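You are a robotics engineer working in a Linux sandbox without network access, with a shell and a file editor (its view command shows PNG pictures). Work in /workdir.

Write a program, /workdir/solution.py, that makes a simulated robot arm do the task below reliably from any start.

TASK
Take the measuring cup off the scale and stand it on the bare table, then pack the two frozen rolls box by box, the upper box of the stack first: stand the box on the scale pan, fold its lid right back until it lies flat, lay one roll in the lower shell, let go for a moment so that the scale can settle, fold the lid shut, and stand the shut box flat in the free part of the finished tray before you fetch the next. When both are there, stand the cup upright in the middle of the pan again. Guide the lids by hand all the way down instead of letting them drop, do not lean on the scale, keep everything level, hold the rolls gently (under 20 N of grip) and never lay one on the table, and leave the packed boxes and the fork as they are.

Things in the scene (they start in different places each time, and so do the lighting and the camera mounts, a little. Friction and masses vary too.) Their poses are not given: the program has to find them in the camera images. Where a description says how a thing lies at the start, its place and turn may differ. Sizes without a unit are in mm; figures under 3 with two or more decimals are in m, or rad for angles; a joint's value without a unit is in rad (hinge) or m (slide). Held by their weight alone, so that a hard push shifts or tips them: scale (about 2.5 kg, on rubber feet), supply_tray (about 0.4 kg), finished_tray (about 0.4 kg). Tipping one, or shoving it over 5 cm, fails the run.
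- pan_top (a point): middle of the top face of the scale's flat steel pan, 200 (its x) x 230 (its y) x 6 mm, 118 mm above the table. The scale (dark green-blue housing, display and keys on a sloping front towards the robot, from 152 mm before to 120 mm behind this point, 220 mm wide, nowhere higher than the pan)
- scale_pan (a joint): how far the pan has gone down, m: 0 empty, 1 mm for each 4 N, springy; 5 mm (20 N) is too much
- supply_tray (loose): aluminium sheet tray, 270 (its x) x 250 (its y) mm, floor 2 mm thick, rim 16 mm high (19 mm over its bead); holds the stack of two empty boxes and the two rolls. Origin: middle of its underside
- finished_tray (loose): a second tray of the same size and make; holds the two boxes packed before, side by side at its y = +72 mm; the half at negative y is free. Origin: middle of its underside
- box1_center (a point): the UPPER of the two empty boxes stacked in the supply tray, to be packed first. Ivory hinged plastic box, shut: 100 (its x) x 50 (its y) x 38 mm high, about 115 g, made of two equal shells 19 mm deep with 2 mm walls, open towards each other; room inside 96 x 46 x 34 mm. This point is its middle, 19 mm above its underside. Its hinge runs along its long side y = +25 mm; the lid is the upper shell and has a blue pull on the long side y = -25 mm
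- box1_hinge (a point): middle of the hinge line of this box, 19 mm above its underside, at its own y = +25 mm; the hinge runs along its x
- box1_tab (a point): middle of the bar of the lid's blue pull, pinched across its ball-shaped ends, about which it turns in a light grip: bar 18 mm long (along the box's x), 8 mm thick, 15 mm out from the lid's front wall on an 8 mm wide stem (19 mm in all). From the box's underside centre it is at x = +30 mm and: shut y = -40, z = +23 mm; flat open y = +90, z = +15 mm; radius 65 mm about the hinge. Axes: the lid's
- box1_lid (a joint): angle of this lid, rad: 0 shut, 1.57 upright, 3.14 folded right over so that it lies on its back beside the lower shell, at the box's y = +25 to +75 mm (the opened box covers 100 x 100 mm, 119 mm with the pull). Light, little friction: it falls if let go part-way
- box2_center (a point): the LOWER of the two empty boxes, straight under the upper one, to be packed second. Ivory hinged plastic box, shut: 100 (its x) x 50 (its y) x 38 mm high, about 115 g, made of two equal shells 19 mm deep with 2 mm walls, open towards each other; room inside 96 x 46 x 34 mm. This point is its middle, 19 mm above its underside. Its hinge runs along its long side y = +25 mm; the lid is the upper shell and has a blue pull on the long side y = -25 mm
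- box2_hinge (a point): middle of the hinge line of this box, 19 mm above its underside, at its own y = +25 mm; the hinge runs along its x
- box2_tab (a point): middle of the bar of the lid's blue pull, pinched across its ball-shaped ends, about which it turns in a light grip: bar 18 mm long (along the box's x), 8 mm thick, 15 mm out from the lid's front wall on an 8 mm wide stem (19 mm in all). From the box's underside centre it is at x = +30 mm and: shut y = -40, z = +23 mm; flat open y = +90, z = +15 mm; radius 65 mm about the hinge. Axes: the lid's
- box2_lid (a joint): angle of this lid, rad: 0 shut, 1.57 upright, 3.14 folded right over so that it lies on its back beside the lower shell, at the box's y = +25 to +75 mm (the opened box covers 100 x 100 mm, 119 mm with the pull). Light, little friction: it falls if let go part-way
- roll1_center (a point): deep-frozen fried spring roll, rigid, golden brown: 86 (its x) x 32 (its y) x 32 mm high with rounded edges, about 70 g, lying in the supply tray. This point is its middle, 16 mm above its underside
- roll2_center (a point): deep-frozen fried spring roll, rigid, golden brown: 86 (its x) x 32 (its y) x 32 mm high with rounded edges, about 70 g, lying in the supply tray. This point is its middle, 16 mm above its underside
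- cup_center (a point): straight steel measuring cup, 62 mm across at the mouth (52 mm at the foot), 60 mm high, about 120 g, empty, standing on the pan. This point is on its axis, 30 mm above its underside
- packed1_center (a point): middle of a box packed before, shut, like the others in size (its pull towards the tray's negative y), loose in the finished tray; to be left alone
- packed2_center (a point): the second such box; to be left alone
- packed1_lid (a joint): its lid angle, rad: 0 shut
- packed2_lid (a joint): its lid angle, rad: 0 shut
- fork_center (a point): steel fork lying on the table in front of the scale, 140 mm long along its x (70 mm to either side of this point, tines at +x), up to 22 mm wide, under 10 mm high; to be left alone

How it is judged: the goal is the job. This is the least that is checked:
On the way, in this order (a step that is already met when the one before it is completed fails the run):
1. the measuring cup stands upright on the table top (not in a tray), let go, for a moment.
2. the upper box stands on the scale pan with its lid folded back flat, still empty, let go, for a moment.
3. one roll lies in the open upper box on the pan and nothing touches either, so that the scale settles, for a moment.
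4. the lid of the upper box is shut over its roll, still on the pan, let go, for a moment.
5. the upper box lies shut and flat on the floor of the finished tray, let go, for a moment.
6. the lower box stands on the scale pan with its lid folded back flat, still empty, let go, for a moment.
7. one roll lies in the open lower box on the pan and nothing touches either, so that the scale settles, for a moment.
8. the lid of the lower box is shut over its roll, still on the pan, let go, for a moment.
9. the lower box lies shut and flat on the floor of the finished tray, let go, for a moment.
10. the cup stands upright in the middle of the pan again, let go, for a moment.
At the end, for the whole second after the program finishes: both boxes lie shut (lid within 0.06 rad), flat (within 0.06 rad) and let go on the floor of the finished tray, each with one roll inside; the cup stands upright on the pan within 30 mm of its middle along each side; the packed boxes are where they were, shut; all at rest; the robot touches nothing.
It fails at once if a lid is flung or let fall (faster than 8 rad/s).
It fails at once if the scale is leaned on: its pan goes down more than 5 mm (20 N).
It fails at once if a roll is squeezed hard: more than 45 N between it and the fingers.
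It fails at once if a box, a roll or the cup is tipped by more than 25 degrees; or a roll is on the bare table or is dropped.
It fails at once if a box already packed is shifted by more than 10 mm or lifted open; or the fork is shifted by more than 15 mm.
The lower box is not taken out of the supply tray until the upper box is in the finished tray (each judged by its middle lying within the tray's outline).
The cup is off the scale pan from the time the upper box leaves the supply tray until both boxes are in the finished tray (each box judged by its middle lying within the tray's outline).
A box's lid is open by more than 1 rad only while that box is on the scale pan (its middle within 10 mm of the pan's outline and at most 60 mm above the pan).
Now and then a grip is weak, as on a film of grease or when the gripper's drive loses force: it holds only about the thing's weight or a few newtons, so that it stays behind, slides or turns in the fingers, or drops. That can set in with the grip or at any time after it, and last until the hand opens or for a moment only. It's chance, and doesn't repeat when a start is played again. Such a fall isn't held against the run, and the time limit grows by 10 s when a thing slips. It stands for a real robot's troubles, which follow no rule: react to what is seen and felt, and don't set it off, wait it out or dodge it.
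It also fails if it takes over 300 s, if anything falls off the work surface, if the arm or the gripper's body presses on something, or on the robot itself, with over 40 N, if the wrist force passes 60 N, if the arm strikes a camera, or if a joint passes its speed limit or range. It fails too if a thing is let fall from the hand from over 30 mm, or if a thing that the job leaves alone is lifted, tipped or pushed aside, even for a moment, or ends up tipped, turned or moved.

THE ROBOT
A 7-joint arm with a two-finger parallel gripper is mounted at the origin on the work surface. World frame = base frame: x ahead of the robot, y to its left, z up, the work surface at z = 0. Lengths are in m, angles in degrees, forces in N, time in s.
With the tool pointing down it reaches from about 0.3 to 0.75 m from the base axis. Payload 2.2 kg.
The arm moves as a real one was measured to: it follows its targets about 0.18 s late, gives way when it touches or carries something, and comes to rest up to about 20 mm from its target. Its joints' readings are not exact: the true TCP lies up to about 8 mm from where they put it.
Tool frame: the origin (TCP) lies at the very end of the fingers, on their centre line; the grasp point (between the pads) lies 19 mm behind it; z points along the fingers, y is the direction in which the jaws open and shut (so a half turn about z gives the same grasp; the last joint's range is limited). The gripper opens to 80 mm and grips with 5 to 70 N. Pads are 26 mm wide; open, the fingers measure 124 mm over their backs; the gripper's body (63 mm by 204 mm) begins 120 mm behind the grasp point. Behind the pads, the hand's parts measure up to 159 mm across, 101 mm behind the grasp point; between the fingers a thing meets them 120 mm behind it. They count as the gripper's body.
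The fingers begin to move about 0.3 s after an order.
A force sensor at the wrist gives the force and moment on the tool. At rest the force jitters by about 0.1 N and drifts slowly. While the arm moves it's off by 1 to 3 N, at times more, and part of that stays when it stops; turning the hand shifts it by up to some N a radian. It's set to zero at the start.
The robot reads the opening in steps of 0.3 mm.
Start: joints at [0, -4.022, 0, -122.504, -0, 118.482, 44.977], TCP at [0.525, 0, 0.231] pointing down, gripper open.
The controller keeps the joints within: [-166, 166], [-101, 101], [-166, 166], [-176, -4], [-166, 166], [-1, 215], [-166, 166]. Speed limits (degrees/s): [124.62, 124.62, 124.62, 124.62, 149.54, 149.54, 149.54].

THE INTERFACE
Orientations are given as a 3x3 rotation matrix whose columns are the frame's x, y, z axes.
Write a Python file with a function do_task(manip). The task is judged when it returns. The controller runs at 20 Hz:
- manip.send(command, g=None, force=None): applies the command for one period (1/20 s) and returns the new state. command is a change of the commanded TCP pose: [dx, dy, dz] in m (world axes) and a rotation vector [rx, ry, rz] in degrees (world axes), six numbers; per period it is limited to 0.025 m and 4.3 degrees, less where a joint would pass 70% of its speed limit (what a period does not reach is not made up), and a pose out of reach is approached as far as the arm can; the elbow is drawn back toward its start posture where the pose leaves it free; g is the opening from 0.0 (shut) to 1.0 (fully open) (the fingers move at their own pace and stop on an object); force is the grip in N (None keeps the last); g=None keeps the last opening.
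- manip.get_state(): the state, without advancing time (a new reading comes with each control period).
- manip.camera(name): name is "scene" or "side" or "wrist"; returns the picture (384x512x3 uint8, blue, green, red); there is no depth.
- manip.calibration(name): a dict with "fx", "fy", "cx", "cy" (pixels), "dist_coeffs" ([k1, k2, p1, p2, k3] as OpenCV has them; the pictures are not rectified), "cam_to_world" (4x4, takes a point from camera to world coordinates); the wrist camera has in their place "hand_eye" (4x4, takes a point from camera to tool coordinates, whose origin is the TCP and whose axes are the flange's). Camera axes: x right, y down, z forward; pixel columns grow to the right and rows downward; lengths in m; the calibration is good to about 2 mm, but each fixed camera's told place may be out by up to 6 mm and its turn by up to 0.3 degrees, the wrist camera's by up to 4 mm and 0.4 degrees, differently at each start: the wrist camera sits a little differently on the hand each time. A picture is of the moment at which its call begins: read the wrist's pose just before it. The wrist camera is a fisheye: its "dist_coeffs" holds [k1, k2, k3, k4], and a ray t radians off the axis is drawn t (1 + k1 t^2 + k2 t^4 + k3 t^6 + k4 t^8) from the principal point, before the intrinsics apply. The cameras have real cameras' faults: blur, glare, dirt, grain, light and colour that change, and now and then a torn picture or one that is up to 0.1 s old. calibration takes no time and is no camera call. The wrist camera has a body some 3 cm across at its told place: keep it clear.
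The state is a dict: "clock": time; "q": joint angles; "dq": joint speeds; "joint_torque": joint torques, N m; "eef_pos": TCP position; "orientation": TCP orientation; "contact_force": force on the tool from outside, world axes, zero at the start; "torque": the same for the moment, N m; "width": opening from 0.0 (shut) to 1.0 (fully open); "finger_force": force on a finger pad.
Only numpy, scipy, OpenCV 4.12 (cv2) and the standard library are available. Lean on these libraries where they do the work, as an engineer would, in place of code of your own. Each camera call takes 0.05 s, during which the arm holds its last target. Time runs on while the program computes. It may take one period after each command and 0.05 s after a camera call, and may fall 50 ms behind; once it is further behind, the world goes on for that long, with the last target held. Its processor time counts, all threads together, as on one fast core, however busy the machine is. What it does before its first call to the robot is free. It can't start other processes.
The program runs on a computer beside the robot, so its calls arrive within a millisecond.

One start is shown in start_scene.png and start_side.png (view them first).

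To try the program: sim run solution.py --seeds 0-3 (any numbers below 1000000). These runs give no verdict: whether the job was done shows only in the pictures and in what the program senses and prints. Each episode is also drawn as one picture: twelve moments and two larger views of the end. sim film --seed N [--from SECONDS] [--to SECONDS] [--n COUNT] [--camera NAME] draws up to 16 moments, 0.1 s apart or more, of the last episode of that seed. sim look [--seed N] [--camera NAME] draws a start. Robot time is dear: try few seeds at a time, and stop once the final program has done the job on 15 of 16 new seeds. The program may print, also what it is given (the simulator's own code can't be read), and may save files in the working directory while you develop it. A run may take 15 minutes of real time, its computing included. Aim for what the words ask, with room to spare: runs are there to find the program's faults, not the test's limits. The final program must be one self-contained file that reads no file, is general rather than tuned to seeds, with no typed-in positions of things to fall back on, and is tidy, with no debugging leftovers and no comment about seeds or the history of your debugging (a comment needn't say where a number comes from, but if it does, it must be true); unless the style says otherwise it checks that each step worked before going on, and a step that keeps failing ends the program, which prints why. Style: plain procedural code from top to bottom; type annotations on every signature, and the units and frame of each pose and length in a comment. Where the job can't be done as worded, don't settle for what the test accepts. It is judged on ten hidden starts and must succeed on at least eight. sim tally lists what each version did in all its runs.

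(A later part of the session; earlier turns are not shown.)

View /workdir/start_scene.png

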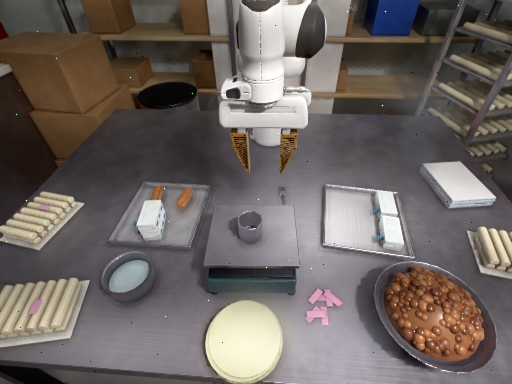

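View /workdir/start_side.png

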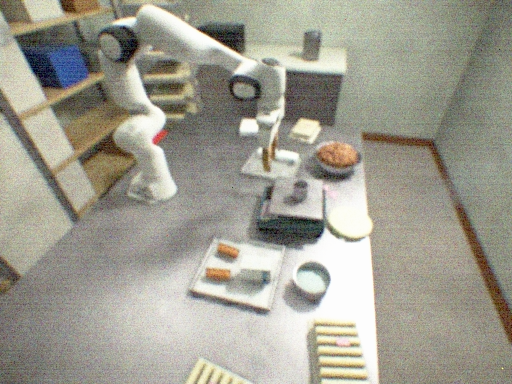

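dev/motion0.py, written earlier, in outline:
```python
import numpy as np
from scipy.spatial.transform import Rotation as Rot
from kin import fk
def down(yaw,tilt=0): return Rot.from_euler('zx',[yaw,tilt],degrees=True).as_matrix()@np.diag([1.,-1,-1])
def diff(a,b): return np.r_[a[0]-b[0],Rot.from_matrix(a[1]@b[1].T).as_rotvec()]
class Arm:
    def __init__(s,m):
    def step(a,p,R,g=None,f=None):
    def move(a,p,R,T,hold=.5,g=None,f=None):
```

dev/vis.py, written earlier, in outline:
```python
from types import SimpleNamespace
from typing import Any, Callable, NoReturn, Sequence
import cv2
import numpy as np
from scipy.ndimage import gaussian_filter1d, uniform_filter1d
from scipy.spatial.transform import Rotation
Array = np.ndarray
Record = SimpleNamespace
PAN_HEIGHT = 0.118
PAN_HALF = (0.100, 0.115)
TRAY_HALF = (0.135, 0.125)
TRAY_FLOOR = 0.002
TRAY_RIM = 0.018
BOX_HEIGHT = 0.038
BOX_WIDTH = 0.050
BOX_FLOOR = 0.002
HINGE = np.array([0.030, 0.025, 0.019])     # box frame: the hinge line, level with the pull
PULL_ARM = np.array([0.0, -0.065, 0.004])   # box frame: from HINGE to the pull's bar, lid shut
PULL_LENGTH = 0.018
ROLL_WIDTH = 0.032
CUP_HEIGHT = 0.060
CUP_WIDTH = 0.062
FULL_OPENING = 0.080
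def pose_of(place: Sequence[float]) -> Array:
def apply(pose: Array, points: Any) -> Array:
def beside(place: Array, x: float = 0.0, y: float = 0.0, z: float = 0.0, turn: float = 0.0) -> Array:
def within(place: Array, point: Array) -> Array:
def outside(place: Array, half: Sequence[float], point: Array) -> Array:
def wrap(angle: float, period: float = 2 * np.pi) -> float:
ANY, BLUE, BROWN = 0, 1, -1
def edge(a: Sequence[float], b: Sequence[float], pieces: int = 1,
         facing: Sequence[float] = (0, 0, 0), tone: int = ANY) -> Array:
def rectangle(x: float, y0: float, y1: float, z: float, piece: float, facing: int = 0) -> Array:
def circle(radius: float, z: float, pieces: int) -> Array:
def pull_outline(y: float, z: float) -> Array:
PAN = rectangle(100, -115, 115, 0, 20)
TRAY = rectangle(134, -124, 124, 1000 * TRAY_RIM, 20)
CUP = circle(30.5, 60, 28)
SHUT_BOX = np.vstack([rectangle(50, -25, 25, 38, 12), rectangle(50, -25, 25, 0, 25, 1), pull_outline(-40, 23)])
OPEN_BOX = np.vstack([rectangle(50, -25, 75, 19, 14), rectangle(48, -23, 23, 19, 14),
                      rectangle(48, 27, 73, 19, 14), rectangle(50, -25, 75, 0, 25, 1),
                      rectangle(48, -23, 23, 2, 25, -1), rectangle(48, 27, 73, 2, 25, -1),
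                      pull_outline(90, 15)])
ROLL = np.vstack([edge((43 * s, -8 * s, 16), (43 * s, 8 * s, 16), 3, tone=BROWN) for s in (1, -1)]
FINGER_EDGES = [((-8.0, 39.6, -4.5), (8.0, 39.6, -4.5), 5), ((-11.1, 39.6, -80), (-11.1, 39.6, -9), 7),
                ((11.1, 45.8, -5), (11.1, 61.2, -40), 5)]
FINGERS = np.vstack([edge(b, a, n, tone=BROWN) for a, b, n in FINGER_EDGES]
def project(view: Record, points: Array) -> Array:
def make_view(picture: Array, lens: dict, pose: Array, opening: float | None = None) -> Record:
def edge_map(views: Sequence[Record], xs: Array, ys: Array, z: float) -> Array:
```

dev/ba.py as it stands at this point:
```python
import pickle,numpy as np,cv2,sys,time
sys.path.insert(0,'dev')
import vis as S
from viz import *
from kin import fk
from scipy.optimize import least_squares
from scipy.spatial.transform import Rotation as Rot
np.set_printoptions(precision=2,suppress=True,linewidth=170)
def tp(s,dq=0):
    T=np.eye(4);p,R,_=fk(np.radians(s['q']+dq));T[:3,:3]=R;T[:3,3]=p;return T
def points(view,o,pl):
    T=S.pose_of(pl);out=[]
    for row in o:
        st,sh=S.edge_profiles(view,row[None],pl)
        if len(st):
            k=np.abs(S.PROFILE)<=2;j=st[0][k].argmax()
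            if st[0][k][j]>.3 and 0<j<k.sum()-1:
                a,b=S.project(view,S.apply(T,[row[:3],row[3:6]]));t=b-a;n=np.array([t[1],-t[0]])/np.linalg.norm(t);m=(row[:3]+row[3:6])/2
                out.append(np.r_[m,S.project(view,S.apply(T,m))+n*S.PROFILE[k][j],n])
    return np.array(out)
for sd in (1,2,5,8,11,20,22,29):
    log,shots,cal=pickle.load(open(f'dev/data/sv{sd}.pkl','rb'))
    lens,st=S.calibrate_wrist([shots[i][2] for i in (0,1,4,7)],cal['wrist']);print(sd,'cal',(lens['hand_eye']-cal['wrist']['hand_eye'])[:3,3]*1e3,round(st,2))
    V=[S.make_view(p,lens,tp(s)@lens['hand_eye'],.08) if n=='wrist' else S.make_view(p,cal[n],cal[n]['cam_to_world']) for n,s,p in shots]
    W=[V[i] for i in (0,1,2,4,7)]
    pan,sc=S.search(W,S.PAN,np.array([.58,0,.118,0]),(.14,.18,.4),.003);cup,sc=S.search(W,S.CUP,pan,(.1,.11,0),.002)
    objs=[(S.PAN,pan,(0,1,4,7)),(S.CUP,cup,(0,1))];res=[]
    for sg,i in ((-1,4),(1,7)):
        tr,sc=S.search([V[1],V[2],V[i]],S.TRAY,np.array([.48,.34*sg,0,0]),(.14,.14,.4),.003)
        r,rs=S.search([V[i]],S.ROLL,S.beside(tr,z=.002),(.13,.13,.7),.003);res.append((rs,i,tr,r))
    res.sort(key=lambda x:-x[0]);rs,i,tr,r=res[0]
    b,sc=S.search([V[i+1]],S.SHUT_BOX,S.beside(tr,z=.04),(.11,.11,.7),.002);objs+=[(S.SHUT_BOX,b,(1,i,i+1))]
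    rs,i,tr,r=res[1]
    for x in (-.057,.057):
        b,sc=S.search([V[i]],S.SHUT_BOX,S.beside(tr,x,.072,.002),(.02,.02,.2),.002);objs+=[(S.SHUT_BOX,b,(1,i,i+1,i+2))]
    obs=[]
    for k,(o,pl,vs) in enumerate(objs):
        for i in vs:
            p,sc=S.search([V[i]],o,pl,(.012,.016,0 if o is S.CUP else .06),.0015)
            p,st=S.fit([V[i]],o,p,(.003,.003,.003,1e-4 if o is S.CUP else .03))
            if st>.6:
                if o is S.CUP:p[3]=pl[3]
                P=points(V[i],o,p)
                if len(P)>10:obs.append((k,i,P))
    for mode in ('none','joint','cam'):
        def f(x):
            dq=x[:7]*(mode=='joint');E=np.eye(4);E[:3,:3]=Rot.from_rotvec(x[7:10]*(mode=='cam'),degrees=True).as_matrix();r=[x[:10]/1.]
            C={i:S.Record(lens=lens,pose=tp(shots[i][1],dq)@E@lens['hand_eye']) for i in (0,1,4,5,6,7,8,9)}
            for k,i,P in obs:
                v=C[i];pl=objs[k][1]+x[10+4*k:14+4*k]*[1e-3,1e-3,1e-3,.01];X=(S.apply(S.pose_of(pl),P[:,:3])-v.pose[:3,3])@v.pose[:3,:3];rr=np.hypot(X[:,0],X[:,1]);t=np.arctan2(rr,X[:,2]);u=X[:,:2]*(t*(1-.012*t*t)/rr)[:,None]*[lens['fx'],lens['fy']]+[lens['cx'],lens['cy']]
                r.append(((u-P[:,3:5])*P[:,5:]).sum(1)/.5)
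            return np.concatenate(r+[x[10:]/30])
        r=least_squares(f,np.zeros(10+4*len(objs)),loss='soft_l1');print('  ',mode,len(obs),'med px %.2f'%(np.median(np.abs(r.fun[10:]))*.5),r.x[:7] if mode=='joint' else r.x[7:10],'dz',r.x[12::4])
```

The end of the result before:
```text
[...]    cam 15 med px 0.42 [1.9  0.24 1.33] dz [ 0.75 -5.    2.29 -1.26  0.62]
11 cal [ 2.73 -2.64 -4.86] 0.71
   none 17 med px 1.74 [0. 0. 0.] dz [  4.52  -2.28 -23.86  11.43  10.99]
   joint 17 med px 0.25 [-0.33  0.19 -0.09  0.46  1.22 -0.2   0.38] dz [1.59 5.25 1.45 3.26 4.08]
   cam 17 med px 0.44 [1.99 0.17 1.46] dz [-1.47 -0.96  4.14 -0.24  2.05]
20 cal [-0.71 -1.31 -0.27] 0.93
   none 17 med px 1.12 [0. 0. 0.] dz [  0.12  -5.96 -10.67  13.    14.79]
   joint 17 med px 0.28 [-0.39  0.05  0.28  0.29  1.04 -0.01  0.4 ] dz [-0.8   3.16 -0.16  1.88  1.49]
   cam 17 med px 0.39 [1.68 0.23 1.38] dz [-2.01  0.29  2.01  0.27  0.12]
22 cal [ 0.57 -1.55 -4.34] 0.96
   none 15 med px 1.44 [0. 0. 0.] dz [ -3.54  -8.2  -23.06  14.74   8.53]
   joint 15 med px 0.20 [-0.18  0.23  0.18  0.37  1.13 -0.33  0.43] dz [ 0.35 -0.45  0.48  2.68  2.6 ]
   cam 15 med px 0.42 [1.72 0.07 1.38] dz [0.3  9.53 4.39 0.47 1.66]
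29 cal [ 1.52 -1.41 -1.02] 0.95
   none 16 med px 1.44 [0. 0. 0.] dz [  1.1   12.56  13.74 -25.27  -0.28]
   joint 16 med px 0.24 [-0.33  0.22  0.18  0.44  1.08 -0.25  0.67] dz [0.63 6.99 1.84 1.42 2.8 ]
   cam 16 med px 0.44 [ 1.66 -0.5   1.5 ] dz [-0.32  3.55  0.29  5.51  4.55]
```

```bash
cd /workdir; cat > dev/p3.py <<'E'
import sys,pickle
sys.path.insert(0,'/workdir/dev')
from motion0 import *
import vis as S
def do_task(m):
    a=Arm(m);cal={n:m.calibration(n) for n in('scene','side','wrist')};H=cal['wrist']['hand_eye']
    def view():
        a.shot();s=a.shots[-1][1];T=np.eye(4);p,R,_=fk(np.radians(s['q']+np.array([-.38,.2,.28,.37,1.2,-.18,.35])));T[:3,:3]=R;T[:3,3]=p
        return S.make_view(a.shots[-1][2],cal['wrist'],T@H,.08)
    a.move([.52,0,.40],down(0),1.2);V=[view()]
    pan,_=S.search(V,S.PAN,np.array([.58,0,.118,0]),(.14,.18,.4),.003);cup,_=S.search(V,S.CUP,pan,(.1,.11,0),.002)
    trs=[S.search(V,S.TRAY,np.array([.48,.34*sg,0,0]),(.14,.14,.4),.003)[0] for sg in(-1,1)];print(pan,cup,trs)
    for tg,h in ((trs[0][:3]+[.03,0,.05],.17),(pan[:3],.2),(trs[1][:3]+[.03,0,.05],.17)):
        for yaw,tx,ty,hh in [(0,0,0,h+.08),(0,0,0,h),(0,22,0,h+.03),(0,-22,0,h+.03),(0,0,-20,h+.03),(45,0,12,h+.02),(90,0,0,h),(90,30,0,h+.05),(90,-30,0,h+.05),(20,0,0,h+.05),(-55,0,0,h)]:
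            R=Rot.from_euler('xy',[tx,ty],degrees=True).as_matrix()@down(yaw);p=tg-R@np.array([.035,0,hh])
            p0,R0=a.refs[-1];T=max(.8,np.linalg.norm(p-p0)/.2,np.degrees(np.linalg.norm(Rot.from_matrix(R@R0.T).as_rotvec()))/42)
            a.move(p,R,T,.45);a.shot()
        if h<.2: a.move(tg+[0,0,.25],down(0),1.3,0)
    w=S.within(pan,cup);tp=S.beside(pan,0,-.06*np.sign(w[1]))[:3]
    a.move(tp+[0,0,.13],down(0),1.8,0);a.move(tp+[0,0,.015],down(0),1.2,.8,g=0)
    f0=a.s['contact_force'][2];p=a.refs[-1][0].copy()
    for i in range(100):
        p=p-[0,0,.0004];a.step(p,down(0));print(np.round(a.s['eef_pos'][2],4),np.round(a.s['contact_force'][2]-f0,2),end=' | ')
        if a.s['contact_force'][2]-f0>5:break
    touch=a.s;a.shot();a.move(p+[0,0,.05],down(0),.6,0)
    pickle.dump((a.log,a.shots,cal,pan,cup,trs,touch),open(f'dev/data/c_.pkl','wb'))
E
for s in 20 1; do sim run dev/p3.py --seeds $s; mv dev/data/c_.pkl dev/data/cal$s.pkl; done
```

```text
seed 20: ran (69.05 s, 0.05 s of it while the program computed)
  peaks (forces smoothed over 0.04 s; joint_speed as a share of its limit): {'wrist_N': 6.48, 'joint_speed': 0.68}
  printed:
    [ 0.544 -0.036  0.118  0.   ] [ 0.56  -0.042  0.118  0.   ] [array([ 0.483     , -0.349     ,  0.        , -0.05333333]), array([0.441     , 0.31      , 0.        , 0.10666667])]
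    0.1327 0.25 | 0.1327 0.04 | 0.1327 0.15 | 0.1327 0.19 | 0.1327 0.2 | 0.1326 0.0 | 0.1325 0.34 | 0.1322 0.21 | 0.1317 -0.05 | 0.131 0.06 | 0.1305 -0.11 | 0.13 0.32 | 0.1297 0.13 | 0.1295 0.22 | 0.1293 0.37 | 0.129 0.37 | 0.1286 0.54 | 0.128 0.29 | 0.1274 -0.23 | 0.1267 -0.15 | 0.126 0.27 | 0.1255 0.58 | 0.1252 0.48 | 0.1249 0.12 | 0.1246 0.06 | 0.1243 0.23 | 0.124 0.42 | 0.1236 0.37 | 0.1232 0.15 | 0.1227 0.16 | 0.1223 0.21 | 0.122 -0.01 | 0.1217 -0.11 | 0.1213 0.06 | 0.121 -0.27 | 0.1206 -0.31 | 0.1202 -0.05 | 0.1199 -0.07 | 0.1195 0.07 | 0.119 0.24 | 0.1184 0.35 | 0.1178 0.45 | 0.1174 1.11 | 0.1173 1.25 | 0.1173 1.26 | 0.1172 1.52 | 0.1172 1.46 | 0.1171 1.79 | 0.1169 2.25 | 0.1168 2.59 | 0.1167 2.87 | 0.1166 3.13 | 0.1165 3.74 | 0.1163 4.39 | 0.1161 4.64 | 0.116 4.68 | 0.116 4.74 | 0.116 5.28 | 
seed 20 drawn, picture: /workdir/pics/film_11_20.png
1 run
seed 1: ran (69.3 s, 0.05 s of it while the program computed)
  peaks (forces smoothed over 0.04 s; joint_speed as a share of its limit): {'wrist_N': 6.78, 'joint_speed': 0.68}
  printed:
    [0.646      0.015      0.118      0.13333333] [0.646      0.009      0.118      0.13333333] [array([ 0.495, -0.334,  0.   , -0.08 ]), array([0.483, 0.328, 0.   , 0.   ])]
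    0.1326 0.03 | 0.1325 0.0 | 0.1325 -0.07 | 0.1324 0.02 | 0.1324 0.22 | 0.1323 -0.0 | 0.1321 0.05 | 0.1319 0.1 | 0.1315 0.04 | 0.131 0.43 | 0.1306 0.01 | 0.1301 -0.07 | 0.1297 -0.21 | 0.1293 0.01 | 0.1289 -0.05 | 0.1285 -0.29 | 0.1282 -0.03 | 0.1279 -0.23 | 0.1276 0.01 | 0.1273 -0.34 | 0.1268 -0.19 | 0.1262 -0.46 | 0.1256 -0.02 | 0.1251 -0.52 | 0.1247 -0.24 | 0.1244 -0.21 | 0.1241 -0.05 | 0.1238 0.01 | 0.1235 -0.19 | 0.1231 -0.12 | 0.1228 -0.47 | 0.1225 -0.28 | 0.1221 -0.07 | 0.1215 -0.52 | 0.1209 -0.28 | 0.1203 -0.22 | 0.1199 -0.31 | 0.1195 -0.33 | 0.1193 -0.16 | 0.119 0.07 | 0.1187 -0.01 | 0.1184 -0.03 | 0.118 0.11 | 0.1178 0.84 | 0.1177 0.99 | 0.1176 1.06 | 0.1175 1.29 | 0.1174 1.55 | 0.1173 1.51 | 0.1173 1.61 | 0.1173 1.81 | 0.1172 2.02 | 0.117 2.71 | 0.1168 3.37 | 0.1166 4.2 | 0.1165 4.41 | 0.1164 4.51 | 0.1164 4.6 | 0.1163 4.91 | 0.1162 5.27 | 
seed 1 drawn, picture: /workdir/pics/film_12_1.png
1 run
```

```bash
cd /workdir; cat > dev/ba2.py <<'E'
exec(open('dev/ba.py').read().split('for sd in')[0])
D0=np.array([-.38,.2,.28,.37,1.2,-.18,.35]);data=[];ims=[]
for sd in (20,1):
    log,shots,cal,pan,cup,trs,touch=pickle.load(open(f'dev/data/cal{sd}.pkl','rb'));shots=shots[:-1]
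    lens,st=S.calibrate_wrist([s[2] for s in shots[::4]],cal['wrist']);print(sd,'finger cal',(lens['hand_eye']-cal['wrist']['hand_eye'])[:3,3]*1e3,round(st,2))
    V=[S.make_view(p,lens,tp(s,D0)@lens['hand_eye'],.08) for n,s,p in shots]
    objs=[(S.PAN,pan)];k=0 if sd==1 else 1;G=[V[1:3],V[23:25]]
    objs.append((S.SHUT_BOX,S.search(G[k],S.SHUT_BOX,S.beside(trs[k],z=.04),(.11,.11,.7),.002)[0]))
    for x in (-.057,.057): objs.append((S.SHUT_BOX,S.search(G[1-k],S.SHUT_BOX,S.beside(trs[1-k],x,.072,.002),(.02,.02,.2),.002)[0]))
    obs=[]
    for k,(o,pl) in enumerate(objs):
        for i,v in enumerate(V):
            if np.linalg.norm(v.pose[:3,3]-pl[:3])>.62:continue
            p,sc=S.search([v],o,pl,(.008,.008,.04),.0015)
            p,st=S.fit([v],o,p,(.003,.003,.003,.03))
            if st>.6:
                P=points(v,o,p)
                if len(P)>14:obs.append((k,i,P))
    data.append((shots,cal['wrist'],objs,obs,touch,lens))
pickle.dump(data,open('dev/data/obs.pkl','wb'))
for mode in ('shared','perseed','intr'):
    def f(x,pr=False):
        r=[x[:7]/1,x[7:11]/.02]
        for n,(shots,lens,objs,obs,touch,fl) in enumerate(data):
            y=x[11+29*n:40+29*n];dq=D0+x[:7]+y[:7]*(mode=='perseed');r+=[y[:7]/.3,y[7:10]/4,y[10:13]/.4,y[13:]/30]
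            H=lens['hand_eye'].copy();H[:3,3]+=y[7:10]/1e3;H[:3,:3]=Rot.from_rotvec(y[10:13],degrees=True).as_matrix()@H[:3,:3]
            C=[tp(s[1],dq)@H for s in shots];I=x[7:11]*(mode=='intr');R=[]
            for k,i,P in obs:
                pl=objs[k][1]+y[13+4*k:17+4*k]*[1e-3,1e-3,1e-3,.01];X=(S.apply(S.pose_of(pl),P[:,:3])-C[i][:3,3])@C[i][:3,:3];rr=np.hypot(X[:,0],X[:,1]);t=np.arctan2(rr,X[:,2]);u=X[:,:2]*(t*(1+(I[3]-.012)*t*t)/rr)[:,None]*[lens['fx'],lens['fy']]*(1+I[0])+[lens['cx'],lens['cy']]+I[1:3]*100
                R.append(((u-P[:,3:5])*P[:,5:]).sum(1)/.5)
            r+=R
            zs=y[15::4];r.append(zs/1.0)
            if pr:print('  n',len(obs),'med %.3f'%(np.median(np.abs(np.concatenate(R)))*.5),'dq',dq,'cam',y[7:13],'dz',zs,'touch z',tp(touch,dq)[2,3]*1e3+1.3,I*100)
        return np.concatenate(r)
    r=least_squares(f,np.zeros(69),loss='soft_l1');print(mode,r.cost);f(r.x,True);print('  sd',np.sqrt(np.diag(np.linalg.inv(r.jac.T@r.jac)))[np.r_[0:7,18:24]])
E
OMP_NUM_THREADS=1 python3 dev/ba2.py
```

```text
20 finger cal [-0.69 -1.27 -0.39] 0.86
1 finger cal [ 0.93  1.72 -1.88] 0.83
shared 2805.740175071562
  n 67 med 0.316 dq [-0.31 -0.09  0.26  0.06  1.17  0.07  0.32] cam [ 0.24 -1.12 -0.42 -0.1   0.13 -0.02] dz [-0.82  0.9   0.59  0.95] touch z 118.91567562507629 [ 0. -0.  0.  0.]
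  n 51 med 0.361 dq [-0.31 -0.09  0.26  0.06  1.17  0.07  0.32] cam [ 2.11  0.9  -1.47 -0.23  0.05  0.02] dz [-0.69  0.42  0.05  0.26] touch z 119.28134597882598 [ 0. -0.  0.  0.]
  sd [0.71 0.03 0.02 0.02 0.01 0.02 0.27 0.19 0.38 0.16 0.02 0.02 0.27]
perseed 2785.937623096798
  n 67 med 0.326 dq [-0.3  -0.19  0.33  0.05  1.15  0.11  0.32] cam [ 0.48 -0.89 -0.21 -0.08  0.1   0.  ] dz [-0.39  1.2   0.93  1.4 ] touch z 119.76074007075685 [0. 0. 0. 0.]
  n 51 med 0.348 dq [-0.3  -0.    0.18  0.06  1.2   0.04  0.32] cam [ 1.93  0.49 -1.84 -0.27  0.07  0.  ] dz [-1.25 -0.21 -0.34 -0.35] touch z 118.20774028881301 [0. 0. 0. 0.]
  sd [0.72 0.22 0.22 0.21 0.21 0.21 0.33 0.21 0.44 0.18 0.02 0.03 0.32]
intr 2795.9198050248433
  n 67 med 0.313 dq [-0.31 -0.09  0.27  0.07  1.17  0.06  0.29] cam [-0.16 -0.95 -0.08 -0.27  0.   -0.03] dz [-0.76  1.01  0.7   1.15] touch z 118.88568629805621 [-0.2   1.09  0.94  0.32]
  n 51 med 0.355 dq [-0.31 -0.09  0.27  0.07  1.17  0.06  0.29] cam [ 1.77  1.12 -1.06 -0.39 -0.09  0.02] dz [-0.61  0.53  0.19  0.36] touch z 119.24552694319415 [-0.2   1.09  0.94  0.32]
  sd [0.71 0.03 0.02 0.02 0.01 0.02 0.27 0.23 0.38 0.62 0.11 0.06 0.27]
```

```bash
cd /workdir; cat > dev/ba3.py <<'E'
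exec(open('dev/ba.py').read().split('for sd in')[0])
D0=np.array([-0.31,-0.09,0.26,0.06,1.17,0.07,0.32]);REF={}
for sd in (1,2,5,8,11,20,22,29):
    log,shots,cal=pickle.load(open(f'dev/data/sv{sd}.pkl','rb'))
    lens,st=S.calibrate_wrist([shots[i][2] for i in (0,1,4,7)],cal['wrist'])
    V=[S.make_view(p,lens,tp(s,D0)@lens['hand_eye'],.08) if n=='wrist' else S.make_view(p,cal[n],cal[n]['cam_to_world']) for n,s,p in shots]
    W=[V[i] for i in (0,1,2,4,7)]
    pan,sc=S.search(W,S.PAN,np.array([.58,0,.118,0]),(.14,.18,.4),.003);print(sd,'pan',S.fit([V[i] for i in (0,1,4,7)],S.PAN,pan,(.004,.004,.004,.03))[0]*1e3,sc)
    objs=[(S.PAN,pan,(0,1,4,7))];res=[]
    for sg,i in ((-1,4),(1,7)):
        tr,sc=S.search([V[1],V[2],V[i]],S.TRAY,np.array([.48,.34*sg,0,0]),(.14,.14,.4),.003)
        r,rs=S.search([V[i]],S.ROLL,S.beside(tr,z=.002),(.13,.13,.7),.003);res.append((rs,i,tr,r))
    res.sort(key=lambda x:-x[0]);rs,i,tr,r=res[0]
    b,sc=S.search([V[i+1]],S.SHUT_BOX,S.beside(tr,z=.04),(.11,.11,.7),.002);objs+=[(S.SHUT_BOX,b,(1,i,i+1))]
    rs,i,tr,r=res[1]
    for x in (-.057,.057):
        b,sc=S.search([V[i]],S.SHUT_BOX,S.beside(tr,x,.072,.002),(.02,.02,.2),.002);objs+=[(S.SHUT_BOX,b,(1,i,i+1,i+2))]
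    obs=[]
    for k,(o,pl,vs) in enumerate(objs):
        for i in vs:
            p,sc=S.search([V[i]],o,pl,(.006,.006,.04),.0015)
            p,st=S.fit([V[i]],o,p,(.003,.003,.003,.03))
            if st>.6:
                P=points(V[i],o,p)
                if len(P)>10:obs.append((k,i,P))
    def f(x):
        H=cal['wrist']['hand_eye'].copy();H[:3,3]+=x[:3]/1e3;H[:3,:3]=Rot.from_rotvec(x[3:6],degrees=True).as_matrix()@H[:3,:3];r=[x[:3]/3,x[3:6]/.3,x[6:]/30,x[8::4]/.7]
        C={i:tp(shots[i][1],D0)@H for i in (0,1,4,5,6,7,8,9)}
        for k,i,P in obs:
            pl=objs[k][1]+x[6+4*k:10+4*k]*[1e-3,1e-3,1e-3,.01];X=(S.apply(S.pose_of(pl),P[:,:3])-C[i][:3,3])@C[i][:3,:3];rr=np.hypot(X[:,0],X[:,1]);t=np.arctan2(rr,X[:,2]);u=X[:,:2]*(t*(1-.012*t*t)/rr)[:,None]*[lens['fx'],lens['fy']]+[lens['cx'],lens['cy']]
            r.append(((u-P[:,3:5])*P[:,5:]).sum(1)/.5)
        return np.concatenate(r)
    r=least_squares(f,np.zeros(6+4*len(objs)),loss='soft_l1');print('   BA',len(obs),'med px %.2f'%(np.median(np.abs(r.fun[26:]))*.5),r.x[:6],'dz',r.x[8::4])
    for nm in ('tone','any'):
        F=S.FINGERS.copy()
        out=[]
        for idx in ((0,1,4,7),(0,),(1,),(5,),(8,)):
            views=[S.make_view(shots[i][2],cal['wrist'],cal['wrist']['hand_eye']) for i in idx];p=np.zeros(4)
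            for it in range(3):p,st=S.fit(views,S.FINGERS,p,(.004,)*4)
            if nm=='any':F[:,9]=0;p,st=S.fit(views,F,p,(.002,)*4)
            out.append(-p[:3]*1e3)
        print('    ',nm,*out)
E
OMP_NUM_THREADS=1 python3 dev/ba3.py
```

```text
1 pan [646.32  14.84 116.67 103.15] 0.4486788402904164
   BA 14 med px 0.22 [ 0.19 -0.36 -0.31 -0.05 -0.14  0.01] dz [-2.48  0.29  0.02  0.49]
     tone [ 0.85  1.82 -1.52] [ 0.72  1.91 -1.46] [ 0.82  1.87 -1.81] [ 0.8   1.43 -0.56] [ 1.21  1.76 -2.24]
     any [ 0.69  1.52 -1.13] [ 0.86  1.46 -1.13] [ 0.84  1.4  -1.08] [ 0.62  1.53 -0.91] [ 0.94  1.56 -1.72]
2 pan [ 688.4   -22.87  119.27 -106.16] 0.40720419450239703
   BA 14 med px 0.30 [ 0.4  -0.72 -1.04  0.26 -0.28 -0.2 ] dz [-2.43  0.13  0.43  0.12]
     tone [ 2.12 -1.54 -3.83] [ 2.12 -1.53 -3.74] [ 2.19 -1.55 -3.73] [ 1.7  -1.51 -1.6 ] [ 2.15 -1.56 -3.45]
     any [ 2.01 -1.67 -2.9 ] [ 1.94 -1.66 -3.1 ] [ 1.95 -1.69 -2.7 ] [ 2.1  -1.48 -2.65] [ 1.83 -1.67 -1.98]
5 pan [625.65 117.77 120.78 -51.39] 0.4444362466985529
   BA 12 med px 0.23 [-0.11 -0.22 -2.68  0.06 -0.25 -0.23] dz [-1.55 -0.05  0.15  0.64]
     tone [-3.44 -1.97 -4.98] [-3.47 -1.98 -5.15] [-3.32 -1.97 -4.84] [-3.56 -1.91 -4.79] [-3.37 -1.85 -3.63]
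     any [-3.98 -2.11 -4.12] [-3.94 -2.16 -4.18] [-3.92 -2.02 -4.18] [-3.93 -2.12 -3.73] [-3.71 -2.08 -3.53]
8 pan [629.35  17.3  118.76  65.03] 0.40531756661155005
   BA 15 med px 0.26 [ 0.44 -0.33  0.17  0.21 -0.14 -0.3 ] dz [-1.16  0.28 -0.03  0.42]
     tone [ 0.41  0.16 -1.15] [ 0.38  0.14 -1.28] [ 0.44  0.17 -1.15] [ 0.16 -0.25  0.62] [ 0.38  0.29 -1.97]
     any [ 0.11  0.26 -1.22] [ 0.16  0.3  -1.73] [ 0.22  0.33 -1.6 ] [ 0.04  0.25 -0.74] [-0.13  0.24 -0.93]
11 pan [ 527.46 -117.31  118.38 -115.13] 0.7205202362754128
   BA 15 med px 0.27 [ 0.39 -0.97 -2.05  0.3  -0.17 -0.1 ] dz [-1.93 -0.19  0.21  0.9 ]
     tone [ 2.7  -2.41 -4.86] [ 2.44 -2.63 -3.35] [ 2.32 -2.9  -2.27] [ 2.79 -2.24 -5.81] [ 2.71 -2.32 -4.2 ]
     any [ 2.36 -2.36 -4.24] [ 2.3  -2.41 -4.04] [ 2.35 -2.42 -3.5 ] [ 2.45 -2.3  -4.14] [ 2.26 -2.35 -4.1 ]
20 pan [543.03 -38.01 115.76   3.53] 0.7330788699063387
   BA 15 med px 0.26 [-0.31 -0.67  0.56 -0.15 -0.04 -0.06] dz [-1.93 -0.12  0.71  0.37]
     tone [-0.71 -1.26 -0.27] [-0.65 -1.17 -0.75] [-0.62 -1.23 -0.26] [-0.88 -1.43  0.75] [-0.81 -1.31 -0.17]
     any [-0.82 -1.06 -0.6 ] [-0.78 -1.09 -1.18] [-0.75 -1.05 -0.69] [-0.79 -1.03  0.04] [-1.07 -1.21 -0.03]
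22 pan [683.78 -59.05 120.07  35.47] 0.4220005382191051
   BA 14 med px 0.27 [-0.36 -1.18 -1.56  0.01 -0.39  0.07] dz [-0.85 -0.53  0.69  0.54]
     tone [ 0.56 -1.52 -4.34] [ 0.6  -1.54 -4.5 ] [ 0.56 -1.54 -4.26] [ 0.68 -1.47 -4.53] [ 0.86 -1.57 -3.85]
     any [ 1.27 -1.37 -3.92] [ 1.32 -1.32 -4.13] [ 1.29 -1.31 -3.91] [ 1.13 -1.35 -4.03] [ 0.73 -1.47 -3.3 ]
29 pan [597.56  59.8  119.95 -58.02] 0.48117542266845703
   BA 14 med px 0.25 [-0.47 -0.64  1.16 -0.05 -0.29  0.27] dz [-0.87 -0.29  0.29  1.3 ]
     tone [ 1.52 -1.41 -1.02] [ 1.43 -1.4  -0.99] [ 1.52 -1.41 -1.02] [ 1.36 -1.24 -0.55] [ 1.52 -1.41 -1.02]
     any [ 1.67 -1.4   0.12] [ 1.12 -1.37 -0.54] [ 1.83 -1.31 -0.17] [ 1.81 -1.13 -0.72] [ 2.15 -1.19 -0.81]
```

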